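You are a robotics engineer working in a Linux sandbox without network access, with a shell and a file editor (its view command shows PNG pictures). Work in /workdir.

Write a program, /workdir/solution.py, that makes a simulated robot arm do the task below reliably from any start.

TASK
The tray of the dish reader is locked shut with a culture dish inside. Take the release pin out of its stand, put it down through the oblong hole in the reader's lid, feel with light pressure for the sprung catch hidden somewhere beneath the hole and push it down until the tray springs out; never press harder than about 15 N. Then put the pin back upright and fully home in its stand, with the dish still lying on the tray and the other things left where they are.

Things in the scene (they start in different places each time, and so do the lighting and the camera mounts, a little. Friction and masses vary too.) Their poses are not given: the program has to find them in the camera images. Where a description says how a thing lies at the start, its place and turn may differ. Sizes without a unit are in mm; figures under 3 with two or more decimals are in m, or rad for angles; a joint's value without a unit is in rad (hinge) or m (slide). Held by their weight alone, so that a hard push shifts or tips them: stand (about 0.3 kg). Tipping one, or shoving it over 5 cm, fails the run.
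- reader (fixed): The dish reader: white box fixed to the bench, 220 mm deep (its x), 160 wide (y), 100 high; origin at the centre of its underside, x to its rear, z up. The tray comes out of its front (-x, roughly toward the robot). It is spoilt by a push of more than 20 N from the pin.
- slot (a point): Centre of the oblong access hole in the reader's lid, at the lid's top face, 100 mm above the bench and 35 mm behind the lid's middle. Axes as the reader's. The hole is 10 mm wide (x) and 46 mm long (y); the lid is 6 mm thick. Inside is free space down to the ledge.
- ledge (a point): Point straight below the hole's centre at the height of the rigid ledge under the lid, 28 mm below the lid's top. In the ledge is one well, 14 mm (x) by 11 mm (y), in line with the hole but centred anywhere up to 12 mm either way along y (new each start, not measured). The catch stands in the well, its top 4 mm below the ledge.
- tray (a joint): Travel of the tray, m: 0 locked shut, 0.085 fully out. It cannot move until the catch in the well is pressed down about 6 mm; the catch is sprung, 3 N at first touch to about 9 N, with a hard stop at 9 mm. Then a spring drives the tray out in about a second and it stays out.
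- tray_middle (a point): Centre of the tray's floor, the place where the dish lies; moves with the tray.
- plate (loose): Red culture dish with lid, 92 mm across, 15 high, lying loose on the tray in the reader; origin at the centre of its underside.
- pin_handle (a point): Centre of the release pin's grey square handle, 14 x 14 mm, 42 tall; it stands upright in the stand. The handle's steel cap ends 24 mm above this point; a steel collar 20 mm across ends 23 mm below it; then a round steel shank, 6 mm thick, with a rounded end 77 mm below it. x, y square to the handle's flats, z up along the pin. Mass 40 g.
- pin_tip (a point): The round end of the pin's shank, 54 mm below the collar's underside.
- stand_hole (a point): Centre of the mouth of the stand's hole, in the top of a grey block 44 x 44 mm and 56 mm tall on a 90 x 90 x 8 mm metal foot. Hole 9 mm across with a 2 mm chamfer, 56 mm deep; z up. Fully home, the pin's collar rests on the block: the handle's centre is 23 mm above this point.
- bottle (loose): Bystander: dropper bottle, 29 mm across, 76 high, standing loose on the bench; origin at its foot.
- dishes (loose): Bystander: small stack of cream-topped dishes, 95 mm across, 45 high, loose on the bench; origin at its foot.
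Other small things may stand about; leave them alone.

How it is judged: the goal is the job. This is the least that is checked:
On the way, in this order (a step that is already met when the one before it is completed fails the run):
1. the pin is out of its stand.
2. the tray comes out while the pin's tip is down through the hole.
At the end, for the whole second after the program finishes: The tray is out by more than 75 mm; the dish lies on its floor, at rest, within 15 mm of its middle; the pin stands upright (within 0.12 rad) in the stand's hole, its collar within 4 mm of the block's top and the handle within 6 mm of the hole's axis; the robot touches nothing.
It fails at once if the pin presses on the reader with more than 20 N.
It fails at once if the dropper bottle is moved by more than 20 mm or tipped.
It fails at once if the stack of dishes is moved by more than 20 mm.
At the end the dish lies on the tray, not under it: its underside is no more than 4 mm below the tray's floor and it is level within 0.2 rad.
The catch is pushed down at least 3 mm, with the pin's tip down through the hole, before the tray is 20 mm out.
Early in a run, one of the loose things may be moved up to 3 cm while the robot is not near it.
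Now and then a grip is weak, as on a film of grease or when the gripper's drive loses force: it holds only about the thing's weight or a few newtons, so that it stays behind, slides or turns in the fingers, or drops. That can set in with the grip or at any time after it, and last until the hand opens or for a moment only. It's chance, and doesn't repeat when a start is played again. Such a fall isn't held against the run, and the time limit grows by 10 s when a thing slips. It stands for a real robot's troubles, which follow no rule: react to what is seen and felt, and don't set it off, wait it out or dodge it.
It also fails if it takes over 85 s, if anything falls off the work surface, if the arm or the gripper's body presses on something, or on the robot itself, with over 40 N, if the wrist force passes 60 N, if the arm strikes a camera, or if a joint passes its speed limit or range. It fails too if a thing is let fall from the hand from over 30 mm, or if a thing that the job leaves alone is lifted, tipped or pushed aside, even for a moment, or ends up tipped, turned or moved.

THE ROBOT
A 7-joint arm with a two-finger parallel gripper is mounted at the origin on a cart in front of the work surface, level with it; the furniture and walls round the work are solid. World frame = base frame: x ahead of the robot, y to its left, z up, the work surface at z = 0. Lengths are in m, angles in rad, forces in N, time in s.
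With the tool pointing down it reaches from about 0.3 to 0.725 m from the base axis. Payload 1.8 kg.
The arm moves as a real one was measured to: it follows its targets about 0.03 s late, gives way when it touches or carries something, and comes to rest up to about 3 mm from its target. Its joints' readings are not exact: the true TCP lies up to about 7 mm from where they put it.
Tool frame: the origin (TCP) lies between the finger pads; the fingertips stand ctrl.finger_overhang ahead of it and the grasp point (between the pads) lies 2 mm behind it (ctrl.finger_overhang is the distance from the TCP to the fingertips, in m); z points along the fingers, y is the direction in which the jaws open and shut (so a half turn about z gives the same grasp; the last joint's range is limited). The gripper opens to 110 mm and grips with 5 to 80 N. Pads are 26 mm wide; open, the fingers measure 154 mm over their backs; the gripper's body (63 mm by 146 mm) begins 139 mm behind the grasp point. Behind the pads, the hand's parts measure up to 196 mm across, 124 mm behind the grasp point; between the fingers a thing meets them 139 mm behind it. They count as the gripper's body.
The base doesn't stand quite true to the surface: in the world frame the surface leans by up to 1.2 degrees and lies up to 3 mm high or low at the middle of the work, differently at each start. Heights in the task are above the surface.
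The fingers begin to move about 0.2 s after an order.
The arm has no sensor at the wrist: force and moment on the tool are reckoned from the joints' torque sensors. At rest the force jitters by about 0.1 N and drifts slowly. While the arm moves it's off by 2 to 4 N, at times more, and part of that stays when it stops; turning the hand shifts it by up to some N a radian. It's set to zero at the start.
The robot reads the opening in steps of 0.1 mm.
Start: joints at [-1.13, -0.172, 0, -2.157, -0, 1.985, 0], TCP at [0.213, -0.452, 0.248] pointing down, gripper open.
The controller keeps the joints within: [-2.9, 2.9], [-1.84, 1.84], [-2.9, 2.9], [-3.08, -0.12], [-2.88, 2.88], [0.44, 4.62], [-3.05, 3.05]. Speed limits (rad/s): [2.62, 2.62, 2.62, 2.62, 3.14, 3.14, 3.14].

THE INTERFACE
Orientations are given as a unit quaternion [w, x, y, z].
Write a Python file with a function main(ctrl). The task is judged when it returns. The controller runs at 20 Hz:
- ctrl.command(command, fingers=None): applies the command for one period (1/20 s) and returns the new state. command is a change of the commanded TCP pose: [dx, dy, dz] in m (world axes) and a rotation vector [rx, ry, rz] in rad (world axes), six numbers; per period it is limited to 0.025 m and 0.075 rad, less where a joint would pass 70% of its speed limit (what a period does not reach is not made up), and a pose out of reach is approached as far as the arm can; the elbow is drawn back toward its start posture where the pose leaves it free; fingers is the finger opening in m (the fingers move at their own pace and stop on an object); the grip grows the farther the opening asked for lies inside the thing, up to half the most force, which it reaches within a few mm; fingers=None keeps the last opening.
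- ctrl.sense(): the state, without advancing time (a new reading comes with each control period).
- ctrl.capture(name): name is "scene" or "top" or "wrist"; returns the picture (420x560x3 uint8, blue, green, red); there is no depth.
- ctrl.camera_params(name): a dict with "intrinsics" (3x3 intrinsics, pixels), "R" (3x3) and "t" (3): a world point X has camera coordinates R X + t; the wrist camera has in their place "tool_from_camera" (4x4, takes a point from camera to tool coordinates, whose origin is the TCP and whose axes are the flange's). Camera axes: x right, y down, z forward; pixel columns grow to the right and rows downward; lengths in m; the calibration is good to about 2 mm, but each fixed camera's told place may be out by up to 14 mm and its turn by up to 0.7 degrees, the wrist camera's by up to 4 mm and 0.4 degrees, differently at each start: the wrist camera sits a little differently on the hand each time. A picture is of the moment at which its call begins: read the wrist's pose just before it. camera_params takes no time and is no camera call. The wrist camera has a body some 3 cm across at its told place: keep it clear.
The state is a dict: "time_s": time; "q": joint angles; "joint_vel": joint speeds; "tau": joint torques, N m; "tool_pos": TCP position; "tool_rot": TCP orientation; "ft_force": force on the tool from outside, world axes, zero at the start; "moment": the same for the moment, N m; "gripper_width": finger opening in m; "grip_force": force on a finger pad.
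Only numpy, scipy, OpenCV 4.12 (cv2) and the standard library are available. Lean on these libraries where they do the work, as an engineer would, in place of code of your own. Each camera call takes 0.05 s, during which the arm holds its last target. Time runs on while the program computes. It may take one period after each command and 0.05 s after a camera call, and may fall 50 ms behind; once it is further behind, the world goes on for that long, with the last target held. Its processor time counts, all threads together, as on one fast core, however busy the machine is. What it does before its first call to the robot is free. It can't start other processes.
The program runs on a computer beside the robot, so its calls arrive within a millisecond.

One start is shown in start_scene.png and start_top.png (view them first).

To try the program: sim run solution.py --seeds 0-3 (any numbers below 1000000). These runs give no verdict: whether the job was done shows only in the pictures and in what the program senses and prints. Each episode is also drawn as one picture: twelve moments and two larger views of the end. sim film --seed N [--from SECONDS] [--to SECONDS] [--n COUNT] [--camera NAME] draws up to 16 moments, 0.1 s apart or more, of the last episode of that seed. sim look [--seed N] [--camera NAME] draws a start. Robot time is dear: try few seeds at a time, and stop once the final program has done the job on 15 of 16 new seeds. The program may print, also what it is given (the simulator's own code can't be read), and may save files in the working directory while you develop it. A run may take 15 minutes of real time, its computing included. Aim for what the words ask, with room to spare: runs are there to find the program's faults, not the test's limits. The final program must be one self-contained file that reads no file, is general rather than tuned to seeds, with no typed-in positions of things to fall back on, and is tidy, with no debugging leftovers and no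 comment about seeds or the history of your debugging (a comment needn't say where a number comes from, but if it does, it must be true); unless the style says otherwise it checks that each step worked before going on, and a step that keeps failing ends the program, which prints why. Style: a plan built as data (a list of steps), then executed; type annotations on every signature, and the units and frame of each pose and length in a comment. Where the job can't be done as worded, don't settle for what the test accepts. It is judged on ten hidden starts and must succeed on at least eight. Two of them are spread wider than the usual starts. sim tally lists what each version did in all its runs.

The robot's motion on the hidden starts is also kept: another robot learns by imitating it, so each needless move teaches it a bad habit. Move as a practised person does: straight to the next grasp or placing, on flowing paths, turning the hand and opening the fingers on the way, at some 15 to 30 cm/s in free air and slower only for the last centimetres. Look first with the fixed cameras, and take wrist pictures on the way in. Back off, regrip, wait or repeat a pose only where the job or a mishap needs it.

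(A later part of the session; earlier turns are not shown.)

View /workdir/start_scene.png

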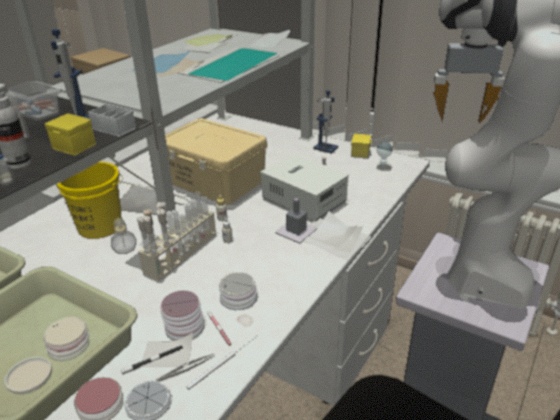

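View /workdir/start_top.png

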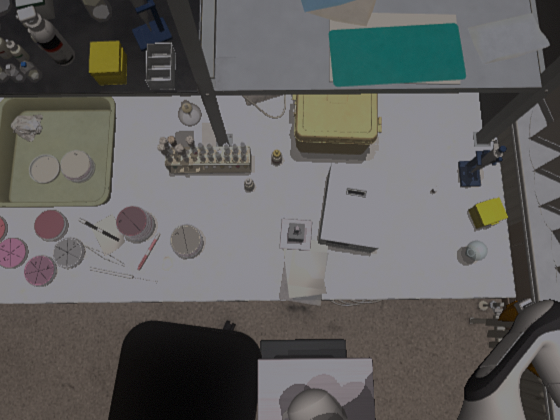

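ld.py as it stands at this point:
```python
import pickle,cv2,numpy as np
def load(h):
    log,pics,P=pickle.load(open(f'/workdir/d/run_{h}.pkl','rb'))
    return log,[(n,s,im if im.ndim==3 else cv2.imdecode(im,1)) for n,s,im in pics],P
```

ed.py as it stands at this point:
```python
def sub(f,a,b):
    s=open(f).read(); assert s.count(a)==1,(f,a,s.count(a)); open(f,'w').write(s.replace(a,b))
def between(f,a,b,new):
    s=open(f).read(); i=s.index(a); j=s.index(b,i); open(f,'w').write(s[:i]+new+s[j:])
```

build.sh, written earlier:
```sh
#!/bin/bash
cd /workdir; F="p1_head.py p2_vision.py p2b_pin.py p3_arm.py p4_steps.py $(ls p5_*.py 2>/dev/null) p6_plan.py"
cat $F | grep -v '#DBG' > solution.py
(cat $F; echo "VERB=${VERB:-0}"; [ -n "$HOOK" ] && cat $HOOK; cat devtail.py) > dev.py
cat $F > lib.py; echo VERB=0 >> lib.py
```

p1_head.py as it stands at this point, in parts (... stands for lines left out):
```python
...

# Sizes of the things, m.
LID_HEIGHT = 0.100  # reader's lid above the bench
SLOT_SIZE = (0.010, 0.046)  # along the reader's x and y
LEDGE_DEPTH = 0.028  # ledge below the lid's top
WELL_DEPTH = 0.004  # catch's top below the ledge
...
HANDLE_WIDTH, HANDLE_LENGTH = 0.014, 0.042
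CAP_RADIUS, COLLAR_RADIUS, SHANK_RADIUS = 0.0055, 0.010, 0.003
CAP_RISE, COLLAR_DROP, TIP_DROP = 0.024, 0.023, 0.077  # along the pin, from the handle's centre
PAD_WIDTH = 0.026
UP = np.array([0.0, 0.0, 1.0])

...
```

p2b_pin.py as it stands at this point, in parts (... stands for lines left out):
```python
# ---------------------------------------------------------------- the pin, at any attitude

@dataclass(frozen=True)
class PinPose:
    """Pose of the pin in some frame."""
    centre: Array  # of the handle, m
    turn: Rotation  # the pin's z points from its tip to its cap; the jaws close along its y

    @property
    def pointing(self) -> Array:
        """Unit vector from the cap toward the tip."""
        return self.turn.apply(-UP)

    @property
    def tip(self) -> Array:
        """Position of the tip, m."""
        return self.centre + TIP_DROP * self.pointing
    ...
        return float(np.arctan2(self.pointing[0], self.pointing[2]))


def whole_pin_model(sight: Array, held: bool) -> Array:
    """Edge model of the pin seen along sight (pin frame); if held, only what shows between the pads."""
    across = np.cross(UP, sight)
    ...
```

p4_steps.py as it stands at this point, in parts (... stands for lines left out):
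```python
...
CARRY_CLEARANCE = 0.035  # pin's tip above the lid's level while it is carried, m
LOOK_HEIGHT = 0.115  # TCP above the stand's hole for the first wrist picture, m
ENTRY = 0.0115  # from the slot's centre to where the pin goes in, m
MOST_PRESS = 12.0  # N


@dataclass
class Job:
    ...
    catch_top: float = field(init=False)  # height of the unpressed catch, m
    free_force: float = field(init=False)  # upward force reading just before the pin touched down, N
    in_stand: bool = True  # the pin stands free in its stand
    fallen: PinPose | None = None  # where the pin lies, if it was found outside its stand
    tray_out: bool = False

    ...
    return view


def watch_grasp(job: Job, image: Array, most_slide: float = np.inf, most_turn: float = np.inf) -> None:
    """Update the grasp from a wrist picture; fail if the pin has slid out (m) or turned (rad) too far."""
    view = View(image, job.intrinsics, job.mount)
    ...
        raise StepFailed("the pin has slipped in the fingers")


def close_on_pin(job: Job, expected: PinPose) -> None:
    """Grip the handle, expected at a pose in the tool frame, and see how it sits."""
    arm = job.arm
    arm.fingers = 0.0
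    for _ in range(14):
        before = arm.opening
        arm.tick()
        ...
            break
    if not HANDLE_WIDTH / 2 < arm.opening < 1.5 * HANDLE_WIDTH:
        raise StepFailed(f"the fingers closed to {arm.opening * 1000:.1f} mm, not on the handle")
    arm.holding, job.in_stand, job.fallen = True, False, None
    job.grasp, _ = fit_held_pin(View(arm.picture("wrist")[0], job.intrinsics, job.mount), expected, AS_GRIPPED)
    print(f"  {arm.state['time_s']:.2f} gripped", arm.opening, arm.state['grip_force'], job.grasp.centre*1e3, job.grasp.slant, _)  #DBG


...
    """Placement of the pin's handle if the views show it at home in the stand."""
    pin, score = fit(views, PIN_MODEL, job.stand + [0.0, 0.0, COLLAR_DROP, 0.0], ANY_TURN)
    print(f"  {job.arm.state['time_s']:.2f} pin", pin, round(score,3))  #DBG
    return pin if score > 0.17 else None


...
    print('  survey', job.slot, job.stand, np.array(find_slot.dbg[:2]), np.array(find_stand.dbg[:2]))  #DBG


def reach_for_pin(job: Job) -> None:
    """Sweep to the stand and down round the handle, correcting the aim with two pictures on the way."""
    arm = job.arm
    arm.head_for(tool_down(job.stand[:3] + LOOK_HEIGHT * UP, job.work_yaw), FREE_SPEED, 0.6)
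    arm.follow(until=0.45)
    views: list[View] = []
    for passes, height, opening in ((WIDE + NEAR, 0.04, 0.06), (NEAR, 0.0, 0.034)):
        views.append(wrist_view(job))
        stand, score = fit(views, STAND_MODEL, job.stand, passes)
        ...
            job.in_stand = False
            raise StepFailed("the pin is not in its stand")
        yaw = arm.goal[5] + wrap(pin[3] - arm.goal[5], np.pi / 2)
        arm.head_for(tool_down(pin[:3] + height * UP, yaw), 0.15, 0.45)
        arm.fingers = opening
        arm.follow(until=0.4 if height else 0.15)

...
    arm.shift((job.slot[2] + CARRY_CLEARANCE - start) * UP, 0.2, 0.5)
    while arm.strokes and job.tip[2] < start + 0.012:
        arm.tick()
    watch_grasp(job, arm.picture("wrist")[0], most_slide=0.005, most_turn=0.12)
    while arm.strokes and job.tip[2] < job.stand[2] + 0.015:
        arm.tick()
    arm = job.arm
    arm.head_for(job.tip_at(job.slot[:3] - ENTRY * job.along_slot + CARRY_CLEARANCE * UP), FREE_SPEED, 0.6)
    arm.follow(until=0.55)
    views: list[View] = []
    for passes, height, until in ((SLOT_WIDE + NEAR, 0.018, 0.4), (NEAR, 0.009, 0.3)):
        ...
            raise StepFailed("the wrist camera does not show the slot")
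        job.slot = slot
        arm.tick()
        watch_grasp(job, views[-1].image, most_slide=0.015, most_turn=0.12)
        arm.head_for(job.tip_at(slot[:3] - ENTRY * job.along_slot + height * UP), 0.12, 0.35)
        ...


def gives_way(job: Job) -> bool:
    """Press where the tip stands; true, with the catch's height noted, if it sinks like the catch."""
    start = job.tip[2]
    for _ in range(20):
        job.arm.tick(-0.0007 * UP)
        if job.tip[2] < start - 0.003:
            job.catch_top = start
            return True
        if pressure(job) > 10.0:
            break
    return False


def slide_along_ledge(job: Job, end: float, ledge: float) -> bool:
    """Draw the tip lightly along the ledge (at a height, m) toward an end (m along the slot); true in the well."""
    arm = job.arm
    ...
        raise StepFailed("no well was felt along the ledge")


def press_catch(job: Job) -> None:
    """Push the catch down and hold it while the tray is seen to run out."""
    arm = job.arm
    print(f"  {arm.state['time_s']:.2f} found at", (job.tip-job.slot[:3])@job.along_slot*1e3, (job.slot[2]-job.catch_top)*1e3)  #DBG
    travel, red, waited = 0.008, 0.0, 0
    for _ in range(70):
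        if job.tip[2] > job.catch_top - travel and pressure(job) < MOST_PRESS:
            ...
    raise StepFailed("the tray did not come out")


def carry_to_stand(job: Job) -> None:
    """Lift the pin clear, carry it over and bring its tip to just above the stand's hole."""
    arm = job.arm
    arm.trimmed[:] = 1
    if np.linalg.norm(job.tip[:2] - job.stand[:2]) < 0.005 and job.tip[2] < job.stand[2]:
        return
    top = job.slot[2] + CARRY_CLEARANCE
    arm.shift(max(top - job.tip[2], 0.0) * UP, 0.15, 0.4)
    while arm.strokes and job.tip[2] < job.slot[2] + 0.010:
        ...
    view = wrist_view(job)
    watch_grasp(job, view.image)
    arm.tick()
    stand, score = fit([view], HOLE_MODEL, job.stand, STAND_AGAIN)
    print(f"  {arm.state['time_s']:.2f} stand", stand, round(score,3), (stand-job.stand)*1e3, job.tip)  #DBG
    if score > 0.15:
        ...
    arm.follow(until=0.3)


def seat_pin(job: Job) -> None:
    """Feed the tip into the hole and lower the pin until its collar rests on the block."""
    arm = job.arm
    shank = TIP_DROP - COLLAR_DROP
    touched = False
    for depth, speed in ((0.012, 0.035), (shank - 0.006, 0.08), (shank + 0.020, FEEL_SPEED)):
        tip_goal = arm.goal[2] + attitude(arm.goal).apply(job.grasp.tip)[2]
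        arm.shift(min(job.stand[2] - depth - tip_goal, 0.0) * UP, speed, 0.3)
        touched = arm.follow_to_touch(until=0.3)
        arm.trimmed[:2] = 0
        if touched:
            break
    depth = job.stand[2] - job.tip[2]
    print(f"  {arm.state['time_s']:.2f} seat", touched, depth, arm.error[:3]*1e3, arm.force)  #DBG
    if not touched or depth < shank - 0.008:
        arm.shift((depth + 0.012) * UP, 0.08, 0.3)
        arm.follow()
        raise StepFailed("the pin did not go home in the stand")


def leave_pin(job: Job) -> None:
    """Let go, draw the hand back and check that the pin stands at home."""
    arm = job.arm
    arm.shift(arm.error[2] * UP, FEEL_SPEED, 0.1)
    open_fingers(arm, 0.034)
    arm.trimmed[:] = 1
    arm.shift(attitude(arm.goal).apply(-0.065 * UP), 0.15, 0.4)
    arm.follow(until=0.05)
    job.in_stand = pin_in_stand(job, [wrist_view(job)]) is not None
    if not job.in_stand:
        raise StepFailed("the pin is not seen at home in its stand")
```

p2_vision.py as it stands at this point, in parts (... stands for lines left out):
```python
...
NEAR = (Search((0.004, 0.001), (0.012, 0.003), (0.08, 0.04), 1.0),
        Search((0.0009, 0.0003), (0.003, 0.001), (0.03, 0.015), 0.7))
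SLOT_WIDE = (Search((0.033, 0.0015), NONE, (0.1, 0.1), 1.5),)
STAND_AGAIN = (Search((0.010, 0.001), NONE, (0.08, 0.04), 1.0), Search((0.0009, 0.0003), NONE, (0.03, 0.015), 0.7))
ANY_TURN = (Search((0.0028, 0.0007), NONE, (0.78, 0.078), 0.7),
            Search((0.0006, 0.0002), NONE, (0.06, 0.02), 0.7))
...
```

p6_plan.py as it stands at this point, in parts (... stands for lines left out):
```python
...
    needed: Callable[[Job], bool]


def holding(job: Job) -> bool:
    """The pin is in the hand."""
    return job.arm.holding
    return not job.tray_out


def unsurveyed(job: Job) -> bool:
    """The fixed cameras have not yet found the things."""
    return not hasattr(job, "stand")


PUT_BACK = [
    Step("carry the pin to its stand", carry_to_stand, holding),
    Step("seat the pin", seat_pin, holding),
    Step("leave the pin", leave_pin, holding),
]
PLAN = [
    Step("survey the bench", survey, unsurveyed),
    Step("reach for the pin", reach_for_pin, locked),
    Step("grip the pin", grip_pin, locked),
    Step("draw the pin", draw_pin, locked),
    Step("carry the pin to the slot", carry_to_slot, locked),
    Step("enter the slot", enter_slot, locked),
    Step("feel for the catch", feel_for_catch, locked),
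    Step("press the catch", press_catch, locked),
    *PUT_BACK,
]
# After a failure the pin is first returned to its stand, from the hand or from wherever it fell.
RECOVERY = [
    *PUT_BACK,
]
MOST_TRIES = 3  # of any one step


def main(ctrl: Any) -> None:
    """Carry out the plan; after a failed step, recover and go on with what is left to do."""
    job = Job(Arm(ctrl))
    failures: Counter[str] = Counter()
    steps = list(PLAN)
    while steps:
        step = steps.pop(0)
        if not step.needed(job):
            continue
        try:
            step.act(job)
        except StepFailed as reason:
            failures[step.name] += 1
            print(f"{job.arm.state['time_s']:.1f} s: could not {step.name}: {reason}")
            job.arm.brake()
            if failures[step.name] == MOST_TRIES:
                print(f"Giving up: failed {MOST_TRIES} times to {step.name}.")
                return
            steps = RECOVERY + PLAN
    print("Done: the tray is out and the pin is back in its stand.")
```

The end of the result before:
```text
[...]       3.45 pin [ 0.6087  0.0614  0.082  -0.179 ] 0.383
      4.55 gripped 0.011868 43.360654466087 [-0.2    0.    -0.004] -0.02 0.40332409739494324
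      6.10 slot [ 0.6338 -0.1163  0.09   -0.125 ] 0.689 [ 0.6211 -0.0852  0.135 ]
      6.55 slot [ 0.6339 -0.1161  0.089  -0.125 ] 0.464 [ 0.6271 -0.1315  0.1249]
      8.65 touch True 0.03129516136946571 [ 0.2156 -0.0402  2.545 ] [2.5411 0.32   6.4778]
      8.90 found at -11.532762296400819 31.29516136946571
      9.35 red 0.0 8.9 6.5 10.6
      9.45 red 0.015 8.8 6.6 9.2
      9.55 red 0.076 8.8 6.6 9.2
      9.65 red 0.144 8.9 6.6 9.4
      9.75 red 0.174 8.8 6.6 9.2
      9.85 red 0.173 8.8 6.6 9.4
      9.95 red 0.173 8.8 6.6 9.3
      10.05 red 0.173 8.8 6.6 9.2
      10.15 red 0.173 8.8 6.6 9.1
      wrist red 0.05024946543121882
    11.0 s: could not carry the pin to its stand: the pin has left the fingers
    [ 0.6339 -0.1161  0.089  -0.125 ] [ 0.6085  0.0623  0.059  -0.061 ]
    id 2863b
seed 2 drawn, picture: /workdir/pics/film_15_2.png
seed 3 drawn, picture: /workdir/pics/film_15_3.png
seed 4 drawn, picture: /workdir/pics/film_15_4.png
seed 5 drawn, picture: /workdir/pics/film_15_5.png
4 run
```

```bash
cd /workdir; python3 - <<'E'
from ld import *
o=[]
for h in('33819','4f2c2','99f00','2863b'):
    log,pics,P=load(h);o.append(np.hstack([p[2] for p in pics[-4:-1]]))
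cv2.imwrite('m.png',np.vstack(o))
E
```

View /workdir/m.png

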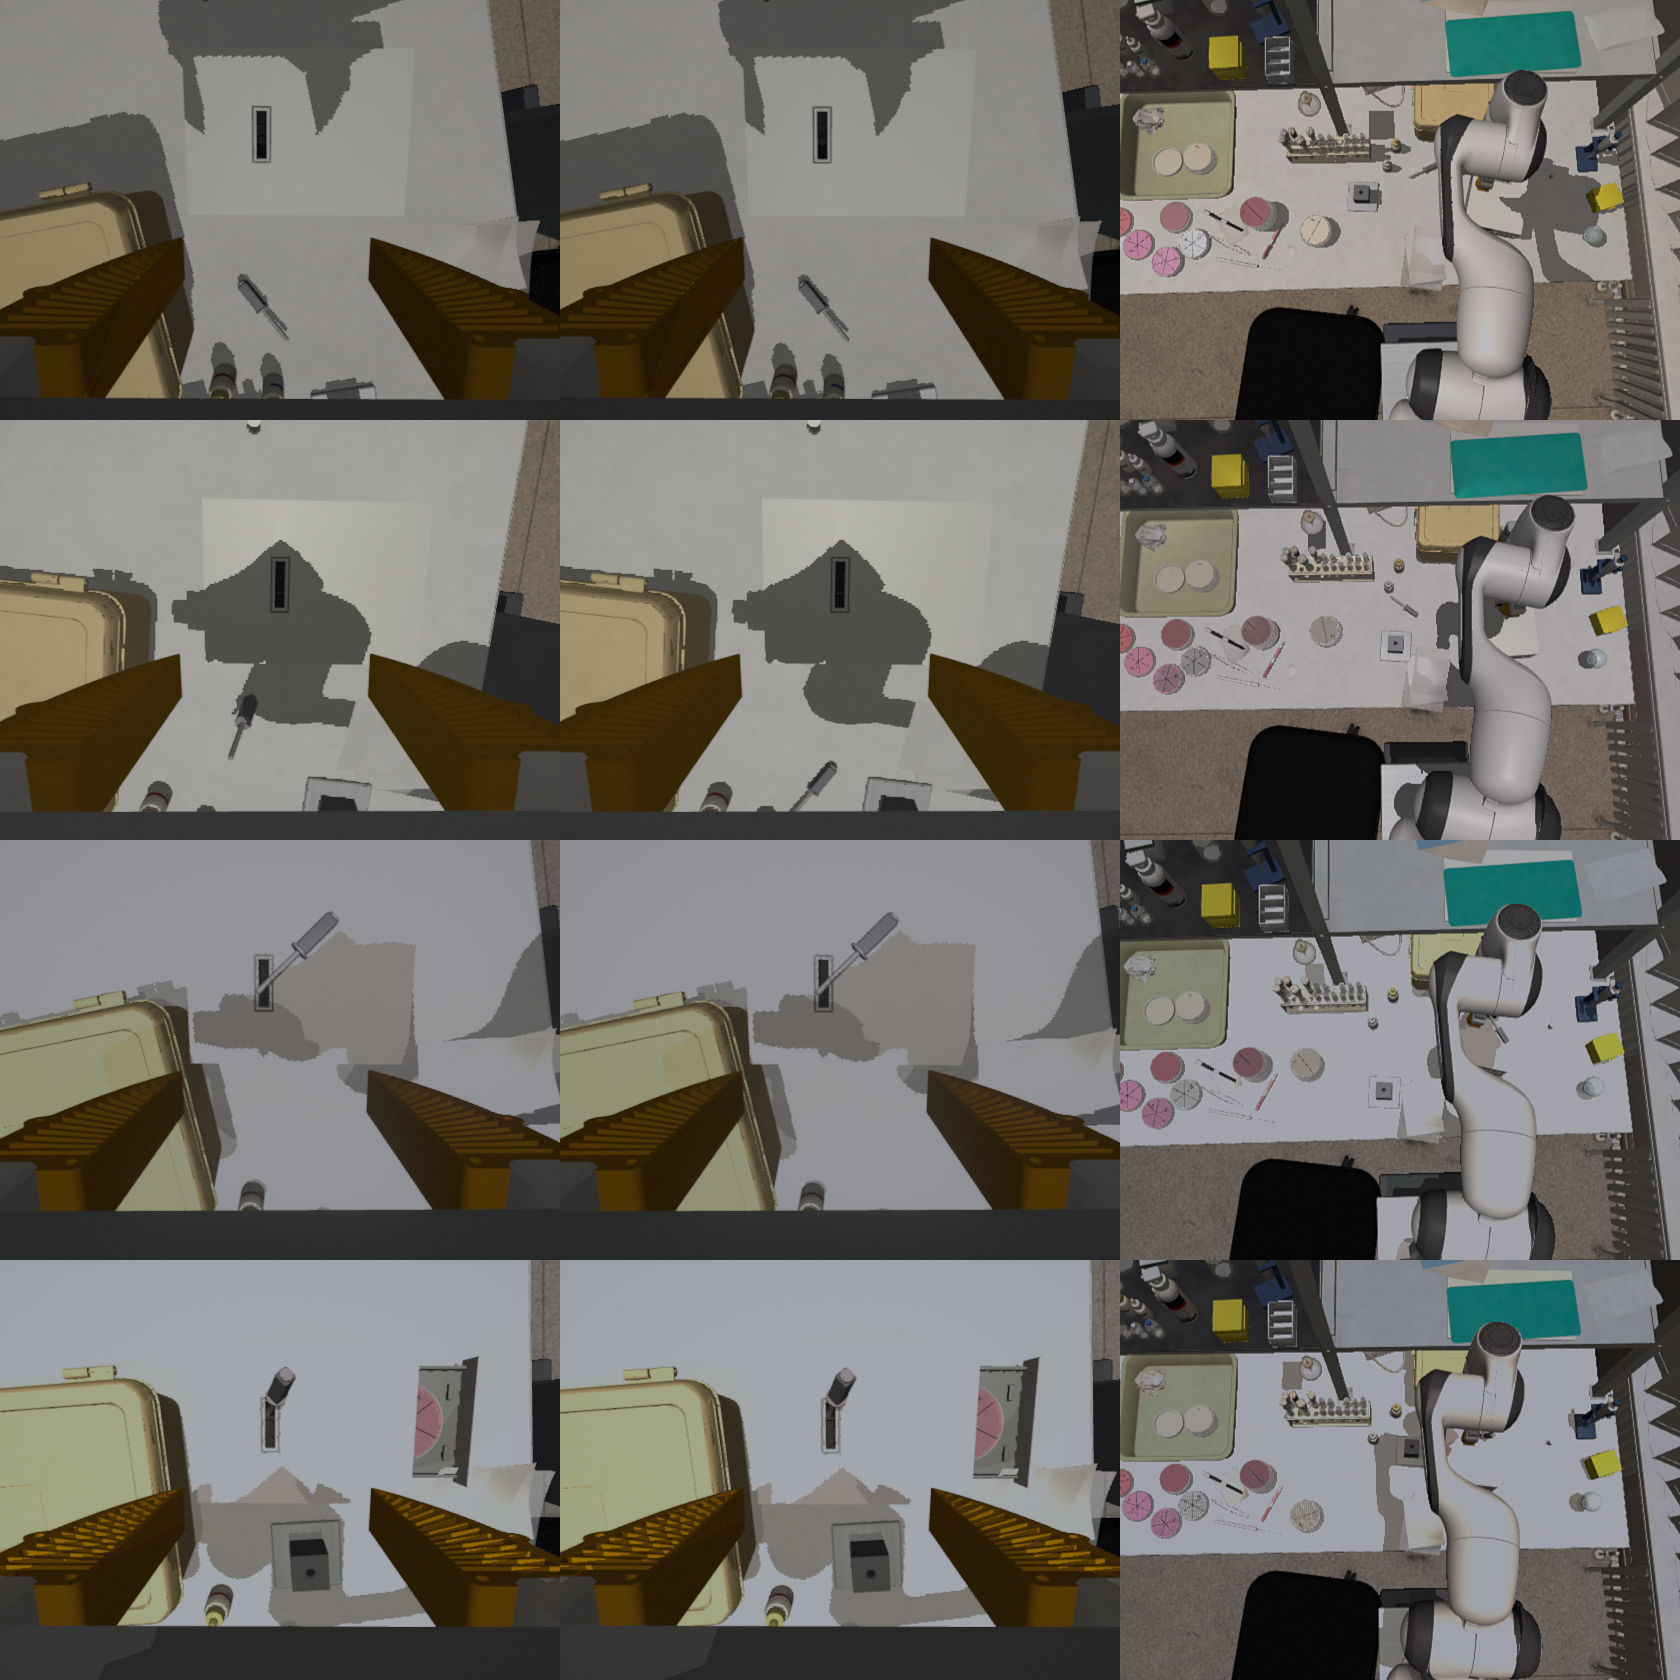

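```bash
cd /workdir; cat > p5_recover.py <<'E'
# ---------------------------------------------------------------- getting a dropped pin back

LYING_HEIGHT = 0.0085  # handle's centre above the surface it lies on, m
LYING_LEAN = 1.6  # from straight down; the collar props the shank up a little
RETAKE_SLANT = np.pi / 4  # between the fingers and a lying pin, at which the hand can stand it up
SURVEY_HEIGHT = 0.27  # TCP above the bench when looking for the pin, m
FALLEN_WIDE = (Search((0.008, 0.002), NONE, (0.2, 0.067), 1.0),)
FALLEN_NEAR = (Search((0.005, 0.001), (0.009, 0.003), (0.15, 0.05), 1.0), NEAR[1])


def fit_fallen_pin(views: Sequence[View], guess: Fallen, leans: Array, passes: Sequence[Search]) -> tuple[Fallen, float]:
    """The fallen pin that fits the views best, near the guess and at one of the leans, and its score."""
    trials = []
    for lean in leans:
        sight = Fallen(guess.place, lean).pose.turn.inv().apply(guess.place[:3] - views[-1].eye)
        model = whole_pin_model(sight, held=False) @ Rotation.from_euler("y", -lean).as_matrix().T
        place, score = fit(views, model, guess.place, passes)
        trials.append((Fallen(place, lean), score))
    return max(trials, key=lambda trial: trial[1])


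def over_reader(job: Job, position: Array) -> bool:
    """Whether a position (m) lies above the reader's lid."""
    local = Rotation.from_euler("z", -job.slot[3]).apply(position - job.slot[:3])
    return bool(np.all(abs(local[:2] - LID_CENTRE) < np.divide(LID_SIZE, 2)))


def spot_fallen_pin(job: Job, view: View) -> Fallen | None:
    """The pin, if a view shows it lying on the bench or the lid, or leaning in the slot."""
    guesses = []
    templates = {yaw: patch((HANDLE_LENGTH, HANDLE_WIDTH + 0.002), yaw) for yaw in np.arange(12) * np.pi / 12}
    for surface, on_lid in ((job.slot[2] - LID_HEIGHT, False), (job.slot[2], True)):
        height = surface + LYING_HEIGHT
        narrow = cv2.morphologyEx(bench_map(view, height), cv2.MORPH_BLACKHAT, np.ones((13, 13), np.uint8))
        for place, _ in best_matches(narrow, templates, height, 16):
            if over_reader(job, place[:3]) == on_lid:
                guesses += [Fallen(place + [0, 0, 0, turn], LYING_LEAN) for turn in (0.0, np.pi)]
    for lean, heading in grid(np.arange(0.15, 1.1, 0.15), offsets(1.0, 0.25)):
        for end in (-1, 1):  # the shank rests on one end of the slot, the handle beyond it
            upright = Fallen(np.array([0, 0, 0, job.slot[3] - end * np.pi / 2 + heading]), lean)
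            along_pin = max(TIP_DROP - (LEDGE_DEPTH + 0.002) / np.cos(lean), COLLAR_DROP + COLLAR_RADIUS * np.tan(lean))
            centre = job.slot[:3] + end * 0.019 * job.along_slot - along_pin * upright.pose.pointing
            guesses.append(Fallen(np.append(centre, upright.place[3]), lean))
    trials = [fit_fallen_pin([view], guess, np.array([guess.lean]), FALLEN_WIDE) for guess in guesses]
    trials.sort(key=lambda trial: -trial[1])
    pin, score = max((fit_fallen_pin([view], guess, guess.lean + offsets(0.1, 0.1), FALLEN_NEAR)
                      for guess, _ in trials[:4]), key=lambda trial: trial[1])
    print('  spot', pin, round(score,3), [(t[0].place.round(2).tolist(), round(t[0].lean,2), round(t[1],2)) for t in trials[:4]])  #DBG
    return pin if score > 0.24 else None


def find_pin(job: Job) -> None:
    """Look for the pin: in its stand if it was lost there, then from above in a few places."""
    arm = job.arm
    arm.trimmed[:] = 1
    lost_at = arm.position
    if np.linalg.norm(lost_at[:2] - job.stand[:2]) < 0.03 and abs(arm.goal[4]) < 0.1:
        open_fingers(arm, 0.06)
        arm.follow()
        job.in_stand = pin_in_stand(job, [wrist_view(job)]) is not None
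        if job.in_stand:
            return
    height = job.slot[2] - LID_HEIGHT + SURVEY_HEIGHT
    arm.shift(max(height - arm.goal[2], 0.0) * UP, 0.2)
    arm.follow(until=0.4)
    arm.fingers = 0.1
    middle = (job.slot[:2] + job.stand[:2]) / 2
    for place in ((lost_at[:2] + middle) / 2, job.stand[:2], job.slot[:2] - [0.08, 0.05]):
        arm.head_for(tool_down([*place, height], job.work_yaw) + [0, 0.06, 0, 0, 0, 0], FREE_SPEED, 0.6)
        arm.follow()
        view = wrist_view(job)
        job.fallen = spot_fallen_pin(job, view)
        job.in_stand = job.fallen is None and pin_in_stand(job, [view]) is not None
        if job.fallen or job.in_stand:
            return
    raise StepFailed("the pin is nowhere to be seen")


def fallen_grip_pose(job: Job, pitch: float) -> Array:
    """Tool pose that grips the fallen pin's handle across, with the pin's tip on the camera's side if the wrist allows."""
    pin = job.fallen
    bearing = np.arctan2(pin.place[1], pin.place[0])
    turn = wrap(pin.place[3] - bearing, 2 * np.pi)
    pose = np.array([*(pin.place[:3] - 0.005 * pin.pose.pointing), 0.0, pitch, bearing + turn])
    if abs(turn) > 2.7:
        pose[5] = bearing + wrap(turn, np.pi)
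    return pose


def take_fallen_pin(job: Job, pitch: float) -> None:
    """Come down on the fallen pin with the hand at a pitch, grip it and lift it."""
    arm = job.arm
    guess, job.fallen = job.fallen, job.fallen
    views: list[View] = []
    arm.fingers = 0.06
    try:
        for distance in (0.11, 0.05):
            pose = fallen_grip_pose(job, pitch)
            pose[:3] += attitude(pose).apply(-distance * UP) + 0.02 * UP
            if views:
                pose[5] = arm.goal[5] + wrap(pose[5] - arm.goal[5], np.pi)
            arm.head_for(pose, 0.2, 0.5)
            arm.follow(until=0.1)
            views.append(wrist_view(job))
            guess, _ = fit_fallen_pin(views, guess, np.array([guess.lean]), FALLEN_WIDE)
            job.fallen, score = fit_fallen_pin(views, guess, guess.lean + offsets(0.1, 0.05), FALLEN_NEAR)
            guess = job.fallen
            print(f"  {arm.state['time_s']:.2f} fallen", guess, round(score,3))  #DBG
            if score < 0.2:
                raise StepFailed("the pin is not where it was seen")
        pose = fallen_grip_pose(job, pitch)
    finally:
        job.fallen = None
    pose[5] = arm.goal[5] + wrap(pose[5] - arm.goal[5], np.pi)
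    lying = guess.lean > 1.25
    arm.fingers = 0.03
    arm.head_for(pose + [0, 0, 0.025, 0, 0, 0], 0.1)
    arm.follow(until=0.25)
    arm.shift(-0.025 * UP, FEEL_SPEED, 0.3)
    centre = guess.place[:3].copy()
    if arm.follow_to_touch():
        if lying:  # the fingertips stand on the surface, which tells its height exactly
            lowest = arm.ctrl.finger_overhang * np.cos(pitch) + PAD_WIDTH / 2 * abs(np.sin(pitch))
            centre[2] = arm.position[2] - lowest + LYING_HEIGHT
        arm.shift((arm.error[2] + 0.0025) * UP, FEEL_SPEED, 0.15)
        arm.follow()
    arm.trimmed[:] = 1
    in_hand, pointing = arm.rotation.inv().apply([centre - arm.position, guess.pose.pointing])
    slant = Rotation.from_euler("y", np.arctan2(pointing[0], pointing[2]))
    close_on_pin(job, PinPose(in_hand * [1, 0, 1], slant * FLIP))
    if not lying:  # out of the slot along the shank
        arm.shift(-0.055 * guess.pose.pointing, 0.06)
        arm.follow(until=0.3)
    arm.shift((job.slot[2] + 0.11 - arm.goal[2]) * UP, 0.2)
    arm.follow(until=0.3)


def pick_up_pin(job: Job) -> None:
    """Take the fallen pin from straight above."""
    take_fallen_pin(job, pitch=0.0)


def lay_pin_on_lid(job: Job) -> None:
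    """Lay a pin held crosswise on the front of the lid, tip to the right, where the hand has room to lean."""
    arm = job.arm
    watch_grasp(job, arm.picture("wrist")[0])
    centre = job.slot[:3] + Rotation.from_euler("z", job.slot[3]).apply([-0.08, 0.025, LYING_HEIGHT])
    side = np.sign(job.grasp.slant)
    pitch = np.clip(job.grasp.slant - side * LYING_LEAN, -0.6, 0.6)
    pose = np.array([0, 0, 0, 0, pitch, job.work_yaw if side > 0 else job.work_yaw + np.pi])
    pose[:3] = centre - attitude(pose).apply(job.grasp.centre)
    arm.head_for(np.array([*pose[:2], arm.goal[2], *pose[3:]]), FREE_SPEED, 0.6)
    arm.follow(until=0.4)
    arm.head_for(pose + [0, 0, 0.015, 0, 0, 0], 0.15)
    arm.follow(until=0.25)
    arm.shift(-0.03 * UP, FEEL_SPEED, 0.3)
    if not arm.follow_to_touch():
        raise StepFailed("the pin did not come down on the lid")
    arm.shift(arm.error[2] * UP, FEEL_SPEED, 0.1)
    open_fingers(arm, 0.034)
    arm.trimmed[:] = 1
    arm.shift(0.08 * UP, 0.15)
    arm.follow(until=0.4)
    job.fallen = Fallen(np.append(centre, job.work_yaw), LYING_LEAN)


def retake_pin(job: Job) -> None:
    """Take the pin from the lid with the hand leaning, so that leaning the other way stands it up."""
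    take_fallen_pin(job, pitch=RETAKE_SLANT - LYING_LEAN)


E
python3 - <<'E'
from ed import *
sub('p1_head.py',"SLOT_SIZE =","LID_SIZE = (0.220, 0.160)  # along the reader's x and y\nLID_CENTRE = (-0.035, 0.0)  # from the slot's centre, along the reader's x and y\nSLOT_SIZE =")
sub('p1_head.py',"PAD_WIDTH =","SHANK_LENGTH = TIP_DROP - COLLAR_DROP\nPAD_WIDTH =")
sub('p2b_pin.py','def whole_pin_model','''@dataclass(frozen=True)
class Fallen:
    """The pin lying or leaning loose in the world."""
    place: Array  # handle's centre x, y, z (m) and the heading toward the tip (rad)
    lean: float  # from pointing straight down, rad

    @property
    def pose(self) -> PinPose:
        """The same as a pose in the world frame."""
        return PinPose(self.place[:3], Rotation.from_euler("yz", [-self.lean, self.place[3]]))


def whole_pin_model''')
sub('p4_steps.py','fallen: PinPose | None','fallen: Fallen | None')
sub('p5_recover.py','''    guess, job.fallen = job.fallen, job.fallen
''','''    guess, job.fallen = job.fallen, None
''')
between('p5_recover.py','    try:\n        for distance','    lying = guess.lean','''    for distance in (0.11, 0.05):
        pose = fallen_grip_pose(guess, pitch, arm.goal[5] if views else None)
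        pose[:3] += attitude(pose).apply(-distance * UP) + 0.02 * UP
        arm.head_for(pose, 0.2, 0.5)
        arm.follow(until=0.1)
        views.append(wrist_view(job))
        guess, _ = fit_fallen_pin(views, guess, np.array([guess.lean]), FALLEN_WIDE)
        guess, score = fit_fallen_pin(views, guess, guess.lean + offsets(0.1, 0.05), FALLEN_NEAR)
        print(f"  {arm.state['time_s']:.2f} fallen", guess, round(score,3))  #DBG
        if score < 0.2:
            raise StepFailed("the pin is not where it was seen")
    pose = fallen_grip_pose(guess, pitch, arm.goal[5])
''')
between('p5_recover.py','def fallen_grip_pose','def take_fallen_pin','''def fallen_grip_pose(pin: Fallen, pitch: float, near_yaw: float | None) -> Array:
    """Tool pose with the jaws across a fallen pin's handle, a little toward the cap.

    Of the two such yaws it takes the one near a given yaw or, given none, the one that puts the
    pin's tip on the camera's side, if the last joint turns that far.
    """
    if near_yaw is None:
        bearing = np.arctan2(pin.place[1], pin.place[0])
        turn = wrap(pin.place[3] - bearing, 2 * np.pi)
        near_yaw = bearing + turn if abs(turn) < 2.6 else bearing
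    yaw = near_yaw + wrap(pin.place[3] - near_yaw, np.pi)
    return np.array([*(pin.place[:3] - 0.005 * pin.pose.pointing), 0.0, pitch, yaw])


''')
# grip
sub('p4_steps.py','''    job.grasp, _ = fit_held_pin(View(arm.picture("wrist")[0], job.intrinsics, job.mount), expected, AS_GRIPPED)
''','''    view = View(arm.picture("wrist")[0], job.intrinsics, job.mount)
    job.grasp, _ = fit_held_pin(view, expected, AS_GRIPPED if abs(expected.slant) < 0.6 else AS_BEFORE)
''')
sub('p4_steps.py','''    arm.holding, job.in_stand, job.fallen = True, False, None
''','''    arm.holding = True
''')
sub('p4_steps.py','''    arm.fingers = 0.0
''','''    arm.fingers, job.in_stand = 0.0, False
''')
between('p4_steps.py','def watch_grasp','def close_on_pin','''def watch_grasp(job: Job, image: Array, most_slide: float = np.inf, most_turn: float = np.inf) -> bool:
    """Update the grasp from a wrist picture and say if it changed; fail if the pin slid out (m) or turned too far."""
    view = View(image, job.intrinsics, job.mount)
    seen, score = fit_held_pin(view, job.grasp, AS_BEFORE)
    if score < 0.3 or np.linalg.norm(seen.tip - job.grasp.tip) > 0.003:
        seen, score = max((seen, score), fit_held_pin(view, job.grasp, SLIPPED), key=lambda trial: trial[1])
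    print(f"  {job.arm.state['time_s']:.2f} grasp", seen.centre*1e3, round(seen.slant,3), seen.tip*1e3, round(score,3))  #DBG
    changed = score > 0.15 and np.linalg.norm(seen.tip - job.grasp.tip) > 0.002
    if changed:
        job.grasp = seen
    if job.grasp.centre @ job.grasp.pointing > most_slide or abs(job.grasp.slant) > most_turn:
        raise StepFailed("the pin has slipped in the fingers")
    return changed


''')
sub('p4_steps.py','score > 0.17 else None','score > 0.2 else None')
between('p4_steps.py','def reach_for_pin','    views: list[View] = []','''def reach_for_pin(job: Job) -> None:
    """Sweep to the stand and down round the handle, correcting the aim with two pictures on the way."""
    arm = job.arm
    if np.linalg.norm(arm.goal[:2] - job.stand[:2]) > 0.015 or abs(arm.goal[4]) > 0.2:
        arm.head_for(tool_down(job.stand[:3] + LOOK_HEIGHT * UP, job.work_yaw), FREE_SPEED, 0.6)
    arm.follow(until=0.45)
''')
sub('p4_steps.py','''        arm.head_for(tool_down(pin[:3] + height * UP, yaw), 0.15, 0.45)
''','''        above = np.clip(arm.goal[2] - pin[2], 0.0, height)
        arm.head_for(tool_down(pin[:3] + above * UP, yaw), 0.15, 0.45)
''')
between('p4_steps.py','def slide_along_ledge','def press_catch','''def slide_along_ledge(job: Job, end: float) -> bool:
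    """Draw the tip lightly along the ledge toward an end (m along the slot); true once it is in the well."""
    arm = job.arm
    way = job.along_slot * np.sign(end)
    ledge = job.tip[2]
    for count in range(1, 80):
        pace = min(count / 3, 1.0) * 0.0007  # m per period
        arm.tick(pace * way + np.clip(0.5 * (arm.error[2] - TOUCH_GIVE), -0.0006, 0.0006) * UP)
        print(f"    {arm.state['time_s']:.2f} sl", (job.tip-job.slot[:3])@job.along_slot*1e3//.1/10, round((job.tip[2]-ledge)*1e3,2), (arm.error[:3]*1e3).round(1), arm.force.round(1)) if VERB else 0 #DBG
        sunk = job.tip[2] < ledge - 0.002
        if (sunk or count % 10 == 0) and watch_grasp(job, arm.picture("wrist")[0], most_turn=MOST_TURN):
            if sunk and gives_way(job):  # the pin slipped, so the hand's sinking proves nothing
                return True
            ledge = job.tip[2]
        elif sunk:
            job.catch_top = ledge - WELL_DEPTH
            return True
        if arm.error[:3] @ way < -0.0045:  # held up sideways, as by the well's far wall
            arm.tick(-0.003 * way)
            return gives_way(job)
        if (job.tip - job.slot[:3]) @ way > abs(end):
            break
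    return False


def feel_for_catch(job: Job) -> None:
    """Find the well: where the tip came down, or by sliding it along the ledge and, failing that, back."""
    if job.tip[2] < job.slot[2] - LEDGE_DEPTH - WELL_DEPTH / 2 and gives_way(job):
        return
    if not any(slide_along_ledge(job, end) for end in (0.015, -0.016)):
        raise StepFailed("no well was felt along the ledge")


''')
sub('p4_steps.py','''    """Press where the tip stands; true, with the catch's height noted, if it sinks like the catch."""
    start = job.tip[2]
    for _ in range(20):
        job.arm.tick(-0.0007 * UP)
        if job.tip[2] < start - 0.003:
            job.catch_top = start
            return True
        if pressure(job) > 10.0:
            break
    return False
''','''    """Press where the tip stands; true, with the catch's height noted, if it sinks like the catch."""
    job.catch_top = job.tip[2]
    for _ in range(30):
        job.arm.tick(-PRESS_STEP * UP)
        if job.tip[2] < job.catch_top - 0.003:
            if not watch_grasp(job, job.arm.picture("wrist")[0], most_turn=MOST_TURN):
                return True
            job.catch_top = job.tip[2]
        if pressure(job) > MOST_PRESS - 1.0:
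            break
    return False
''')
between('p4_steps.py','    travel, red, waited =','def carry_to_stand','''    travel, red, looks = 0.008, 0.0, 0
    for _ in range(70):
        if job.tip[2] > job.catch_top - travel and pressure(job) < MOST_PRESS:
            arm.tick(-PRESS_STEP * UP)
            continue
        arm.tick()
        before, red = red, dish_in_sight(job, fixed_view(arm, "scene"))
        print(f"  {arm.state['time_s']:.2f} red", round(red,3), round((job.catch_top-job.tip[2])*1e3,1), round(STIFFNESS*arm.error[2],1), round(arm.force[2]-job.free_force,1))  #DBG
        looks += 1
        if before > 0.04 and red < before + 0.005 and looks > 6:
            job.tray_out = True
            return
        if looks == 6 and red < 0.04:  # the pin may have slid up in the fingers
            travel += 0.008
        if looks > 20:
            break
    job.tray_out = dish_in_sight(job, wrist_view(job)) > 0.008
    if not job.tray_out:
        raise StepFailed("the tray did not come out")


''')
sub('p4_steps.py','MOST_PRESS = 12.0  # N','MOST_PRESS = 12.0  # N\nPRESS_STEP = 0.0007  # m per period\nMOST_TURN = 0.12  # of the pin in the fingers before it is gripped afresh, rad')
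s=open('p4_steps.py').read().replace('most_turn=0.12','most_turn=MOST_TURN');open('p4_steps.py','w').write(s)
sub('p4_steps.py','''job.tip[2] < job.stand[2]:
        return
''','''job.tip[2] < job.stand[2] + 0.02:
        arm.follow()
        watch_grasp(job, arm.picture("wrist")[0])
        if job.tip[2] < job.stand[2] - 0.005:  # still in the hole
            return
''')
sub('p4_steps.py','''fit([view], HOLE_MODEL, job.stand, STAND_AGAIN)''','''fit([view], HOLE_MODEL, job.stand, STAND_AGAIN + NEAR)''')
sub('p2_vision.py','STAND_AGAIN = (Search((0.010, 0.001), NONE, (0.08, 0.04), 1.0), Search((0.0009, 0.0003), NONE, (0.03, 0.015), 0.7))','STAND_AGAIN = (Search((0.015, 0.0015), NONE, (0.08, 0.08), 1.5),)')
between('p4_steps.py','def seat_pin','$$$' if 0 else '    job.in_stand = pin_in_stand(job, [wrist','''def seat_pin(job: Job) -> None:
    """Feed the tip into the hole and lower the pin until its collar rests on the block."""
    arm = job.arm
    if job.tip[2] < job.stand[2] - SHANK_LENGTH + 0.005:
        return
    for depth, speed in ((0.012, FEEL_SPEED), (SHANK_LENGTH - 0.006, 0.08), (SHANK_LENGTH + 0.020, FEEL_SPEED)):
        tip_goal = arm.goal[2] + attitude(arm.goal).apply(job.grasp.tip)[2]
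        arm.shift(min(job.stand[2] - depth - tip_goal, 0.0) * UP, speed, 0.3)
        if arm.follow_to_touch(until=0.3):
            break
        arm.trimmed[:2] = 0
    depth = job.stand[2] - job.tip[2]
    print(f"  {arm.state['time_s']:.2f} seat", depth, arm.error[:3]*1e3, arm.force)  #DBG
    if depth < SHANK_LENGTH - 0.012:
        arm.shift((depth + 0.02) * UP, 0.08, 0.3)
        arm.follow()
        raise StepFailed("the pin did not go home in the stand")


def release_pin(job: Job) -> None:
    """Ease the pressure and open the fingers; wide enough to see the stand if the pin is to be gripped afresh."""
    arm = job.arm
    arm.shift(max(arm.error[2], 0.0) * UP, FEEL_SPEED, 0.1)
    open_fingers(arm, 0.034 if job.tray_out else 0.05)
    arm.trimmed[:] = 1
    job.in_stand = True


def withdraw(job: Job) -> None:
    """Draw the hand back from the stand and check that the pin stands at home."""
    arm = job.arm
    arm.shift(attitude(arm.goal).apply(-0.065 * UP), 0.15, 0.4)
    arm.follow()
''')
sub('p5_recover.py','open_fingers(arm, 0.06)','open_fingers(arm, 0.05)')
sub('p4_steps.py','0.04, 0.06), (NEAR','0.04, 0.055), (NEAR')
between('p6_plan.py','def unsurveyed','    print("Done','''def unsurveyed(job: Job) -> bool:
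    """The fixed cameras have not yet found the things."""
    return not hasattr(job, "stand")


def lost(job: Job) -> bool:
    """The pin is neither in the hand nor in its stand."""
    return not (job.arm.holding or job.in_stand)


def found_fallen(job: Job) -> bool:
    """The pin is known to lie outside its stand."""
    return job.fallen is not None


def held_crosswise(job: Job) -> bool:
    """The pin is held at too great a slant for the hand to stand it up."""
    return job.arm.holding and not -0.6 < job.grasp.slant < 1.0


def hand_leaning(job: Job) -> bool:
    """The hand has let go of the pin at a slant, and cannot grip it afresh from there."""
    return job.in_stand and locked(job) and abs(job.arm.goal[4]) > 0.2


PUT_BACK = [
    Step("carry the pin to its stand", carry_to_stand, holding),
    Step("seat the pin", seat_pin, holding),
    Step("release the pin", release_pin, holding),
]
PLAN = [
    Step("survey the bench", survey, unsurveyed),
    Step("reach for the pin", reach_for_pin, locked),
    Step("grip the pin", grip_pin, locked),
    Step("draw the pin", draw_pin, locked),
    Step("carry the pin to the slot", carry_to_slot, locked),
    Step("enter the slot", enter_slot, locked),
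    Step("feel for the catch", feel_for_catch, locked),
    Step("press the catch", press_catch, locked),
    *PUT_BACK,
    Step("withdraw the hand", withdraw, always),
]
# After a failure the pin first goes back to its stand, from the hand or from wherever it fell.
RECOVERY = [
    Step("find the pin", find_pin, lost),
    Step("pick up the pin", pick_up_pin, found_fallen),
    Step("lay the pin on the lid", lay_pin_on_lid, held_crosswise),
    Step("take the pin at a slant", retake_pin, found_fallen),
    *PUT_BACK,
    Step("withdraw the hand", withdraw, hand_leaning),
]
MOST_TRIES = 3  # of any one step


def main(ctrl: Any) -> None:
    """Carry out the plan; after a failed step, recover and go on with what is left to do."""
    job = Job(Arm(ctrl))
    failures: Counter[str] = Counter()
    steps = list(PLAN)
    while steps:
        step = steps.pop(0)
        if not step.needed(job):
            continue
        try:
            step.act(job)
        except StepFailed as reason:
            failures[step.name] += 1
            print(f"{job.arm.state['time_s']:.1f} s: could not {step.name}: {reason}")
            job.arm.brake()
            if failures[step.name] == MOST_TRIES:
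                print(f"Giving up after {MOST_TRIES} tries to {step.name}.")
                return
            steps = RECOVERY + PLAN
''')
sub('p6_plan.py','def holding(','''def always(job: Job) -> bool:
    """The step is never skipped."""
    return True


def holding(''')
E
./build.sh; cat > t6.py <<'E'
from lib import *
from ld import *
import time
np.set_printoptions(precision=4,suppress=True)
class C:
    finger_overhang=.017
    def sense(s):return s.s
    def capture(s,n):return s.im
for h,sl in (('33819',[.6004,-.1924,.092,-.24]),('4f2c2',[.5903,-.1887,.088,.06]),('99f00',[.6434,-.1597,.1,-.24]),('2863b',[.6339,-.1161,.089,-.125])):
    log,pics,P=load(h);W=P['wrist'];w=[p for p in pics if p[0]=='wrist']
    for k in(-2,-1):
        c=C();_,c.s,c.im=w[k];job=Job(Arm(c));job.intrinsics=W['intrinsics'];job.mount=refine_wrist_mount(w[0][2],W,w[0][1]['gripper_width'],.017);job.slot=np.array(sl)
        t=time.time();v=wrist_view(job);f=spot_fallen_pin(job,v);print(h,time.time()-t, f and (v.project(f.place[:3]),v.project(f.pose.tip)))
E
python3 t6.py
```

```text
  spot Fallen(place=array([ 0.6019, -0.1804,  0.1301, -1.6478]), lean=np.float64(0.25)) 0.313 [([0.6, -0.18, 0.14, -1.86], np.float64(0.15), 0.21), ([0.6, -0.18, 0.14, -1.61], np.float64(0.15), 0.2), ([0.6, -0.18, 0.14, -1.51], np.float64(0.15), 0.2), ([0.6, -0.17, 0.14, -1.63], np.float64(0.15), 0.2)]
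33819 0.7308313846588135 (array([260.1599, 146.2139]), array([259.9029, 127.1963]))
  spot Fallen(place=array([ 0.6023, -0.1806,  0.1271, -1.6798]), lean=np.float64(0.25)) 0.324 [([0.6, -0.18, 0.14, -1.86], np.float64(0.15), 0.19), ([0.6, -0.18, 0.14, -1.61], np.float64(0.15), 0.19), ([0.6, -0.17, 0.14, -1.56], np.float64(0.15), 0.19), ([0.6, -0.18, 0.14, -1.51], np.float64(0.15), 0.19)]
33819 0.5381865501403809 (array([260.5191, 146.7062]), array([260.861 , 127.6907]))
  spot Fallen(place=array([0.4904, 0.114 , 0.0005, 3.1246]), lean=np.float64(1.7000000000000002)) 0.271 [([0.49, 0.12, -0.0, 3.07], np.float64(1.6), 0.21), ([0.59, -0.21, 0.13, 1.58], np.float64(0.15), 0.19), ([0.59, -0.21, 0.13, 1.68], np.float64(0.15), 0.19), ([0.59, -0.21, 0.13, 1.56], np.float64(0.15), 0.19)]
4f2c2 0.6188247203826904 (array([335.3134, 385.1123]), array([392.0514, 393.8786]))
  spot Fallen(place=array([0.5948, 0.0744, 0.0085, 0.8632]), lean=np.float64(1.7000000000000002)) 0.293 [([0.59, 0.08, -0.0, 0.91], np.float64(1.6), 0.24), ([0.49, 0.12, -0.0, 3.07], np.float64(1.6), 0.23), ([0.62, 0.11, -0.0, 4.26], np.float64(1.6), 0.21), ([0.59, -0.21, 0.13, 1.75], np.float64(0.15), 0.2)]
4f2c2 0.5649490356445312 (array([261.7235, 358.0206]), array([221.8691, 398.9869]))
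  spot Fallen(place=array([ 0.5866, -0.1897,  0.1175,  0.5236]), lean=np.float64(1.5)) 0.247 [([0.59, -0.19, 0.11, 0.52], np.float64(1.6), 0.22), ([0.63, -0.17, 0.15, 0.58], np.float64(0.15), 0.19), ([0.58, -0.19, 0.11, 3.6], np.float64(1.6), 0.18), ([0.62, -0.17, 0.15, 0.53], np.float64(0.15), 0.18)]
99f00 0.5007674694061279 (array([314.803 ,  94.9533]), array([254.9898, 153.8683]))
  spot Fallen(place=array([ 0.5865, -0.1898,  0.1145,  0.5236]), lean=np.float64(1.5)) 0.254 [([0.59, -0.19, 0.11, 0.52], np.float64(1.6), 0.22), ([0.63, -0.17, 0.15, 0.58], np.float64(0.15), 0.18), ([0.58, -0.19, 0.11, 3.6], np.float64(1.6), 0.18), ([0.62, -0.17, 0.15, 0.53], np.float64(0.15), 0.17)]
99f00 0.5714819431304932 (array([314.2974,  95.6687]), array([254.8887, 154.2596]))
  spot Fallen(place=array([ 0.6191, -0.1505,  0.1323,  0.9658]), lean=np.float64(0.44999999999999996)) 0.244 [([0.62, -0.15, 0.13, 0.99], np.float64(0.45), 0.25), ([0.62, -0.15, 0.13, 0.95], np.float64(0.45), 0.22), ([0.62, -0.15, 0.13, 0.9], np.float64(0.45), 0.2), ([0.62, -0.15, 0.12, 0.99], np.float64(0.6), 0.2)]
2863b 0.7477412223815918 (array([279.98  , 126.3046]), array([264.9054, 156.9273]))
  spot Fallen(place=array([ 0.6192, -0.1507,  0.1313,  0.9808]), lean=np.float64(0.44999999999999996)) 0.238 [([0.62, -0.15, 0.13, 0.99], np.float64(0.45), 0.25), ([0.62, -0.15, 0.13, 0.95], np.float64(0.45), 0.21), ([0.63, -0.14, 0.13, 0.99], np.float64(0.3), 0.2), ([0.62, -0.15, 0.13, 0.9], np.float64(0.45), 0.19)]
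2863b 0.6405112743377686 None
```

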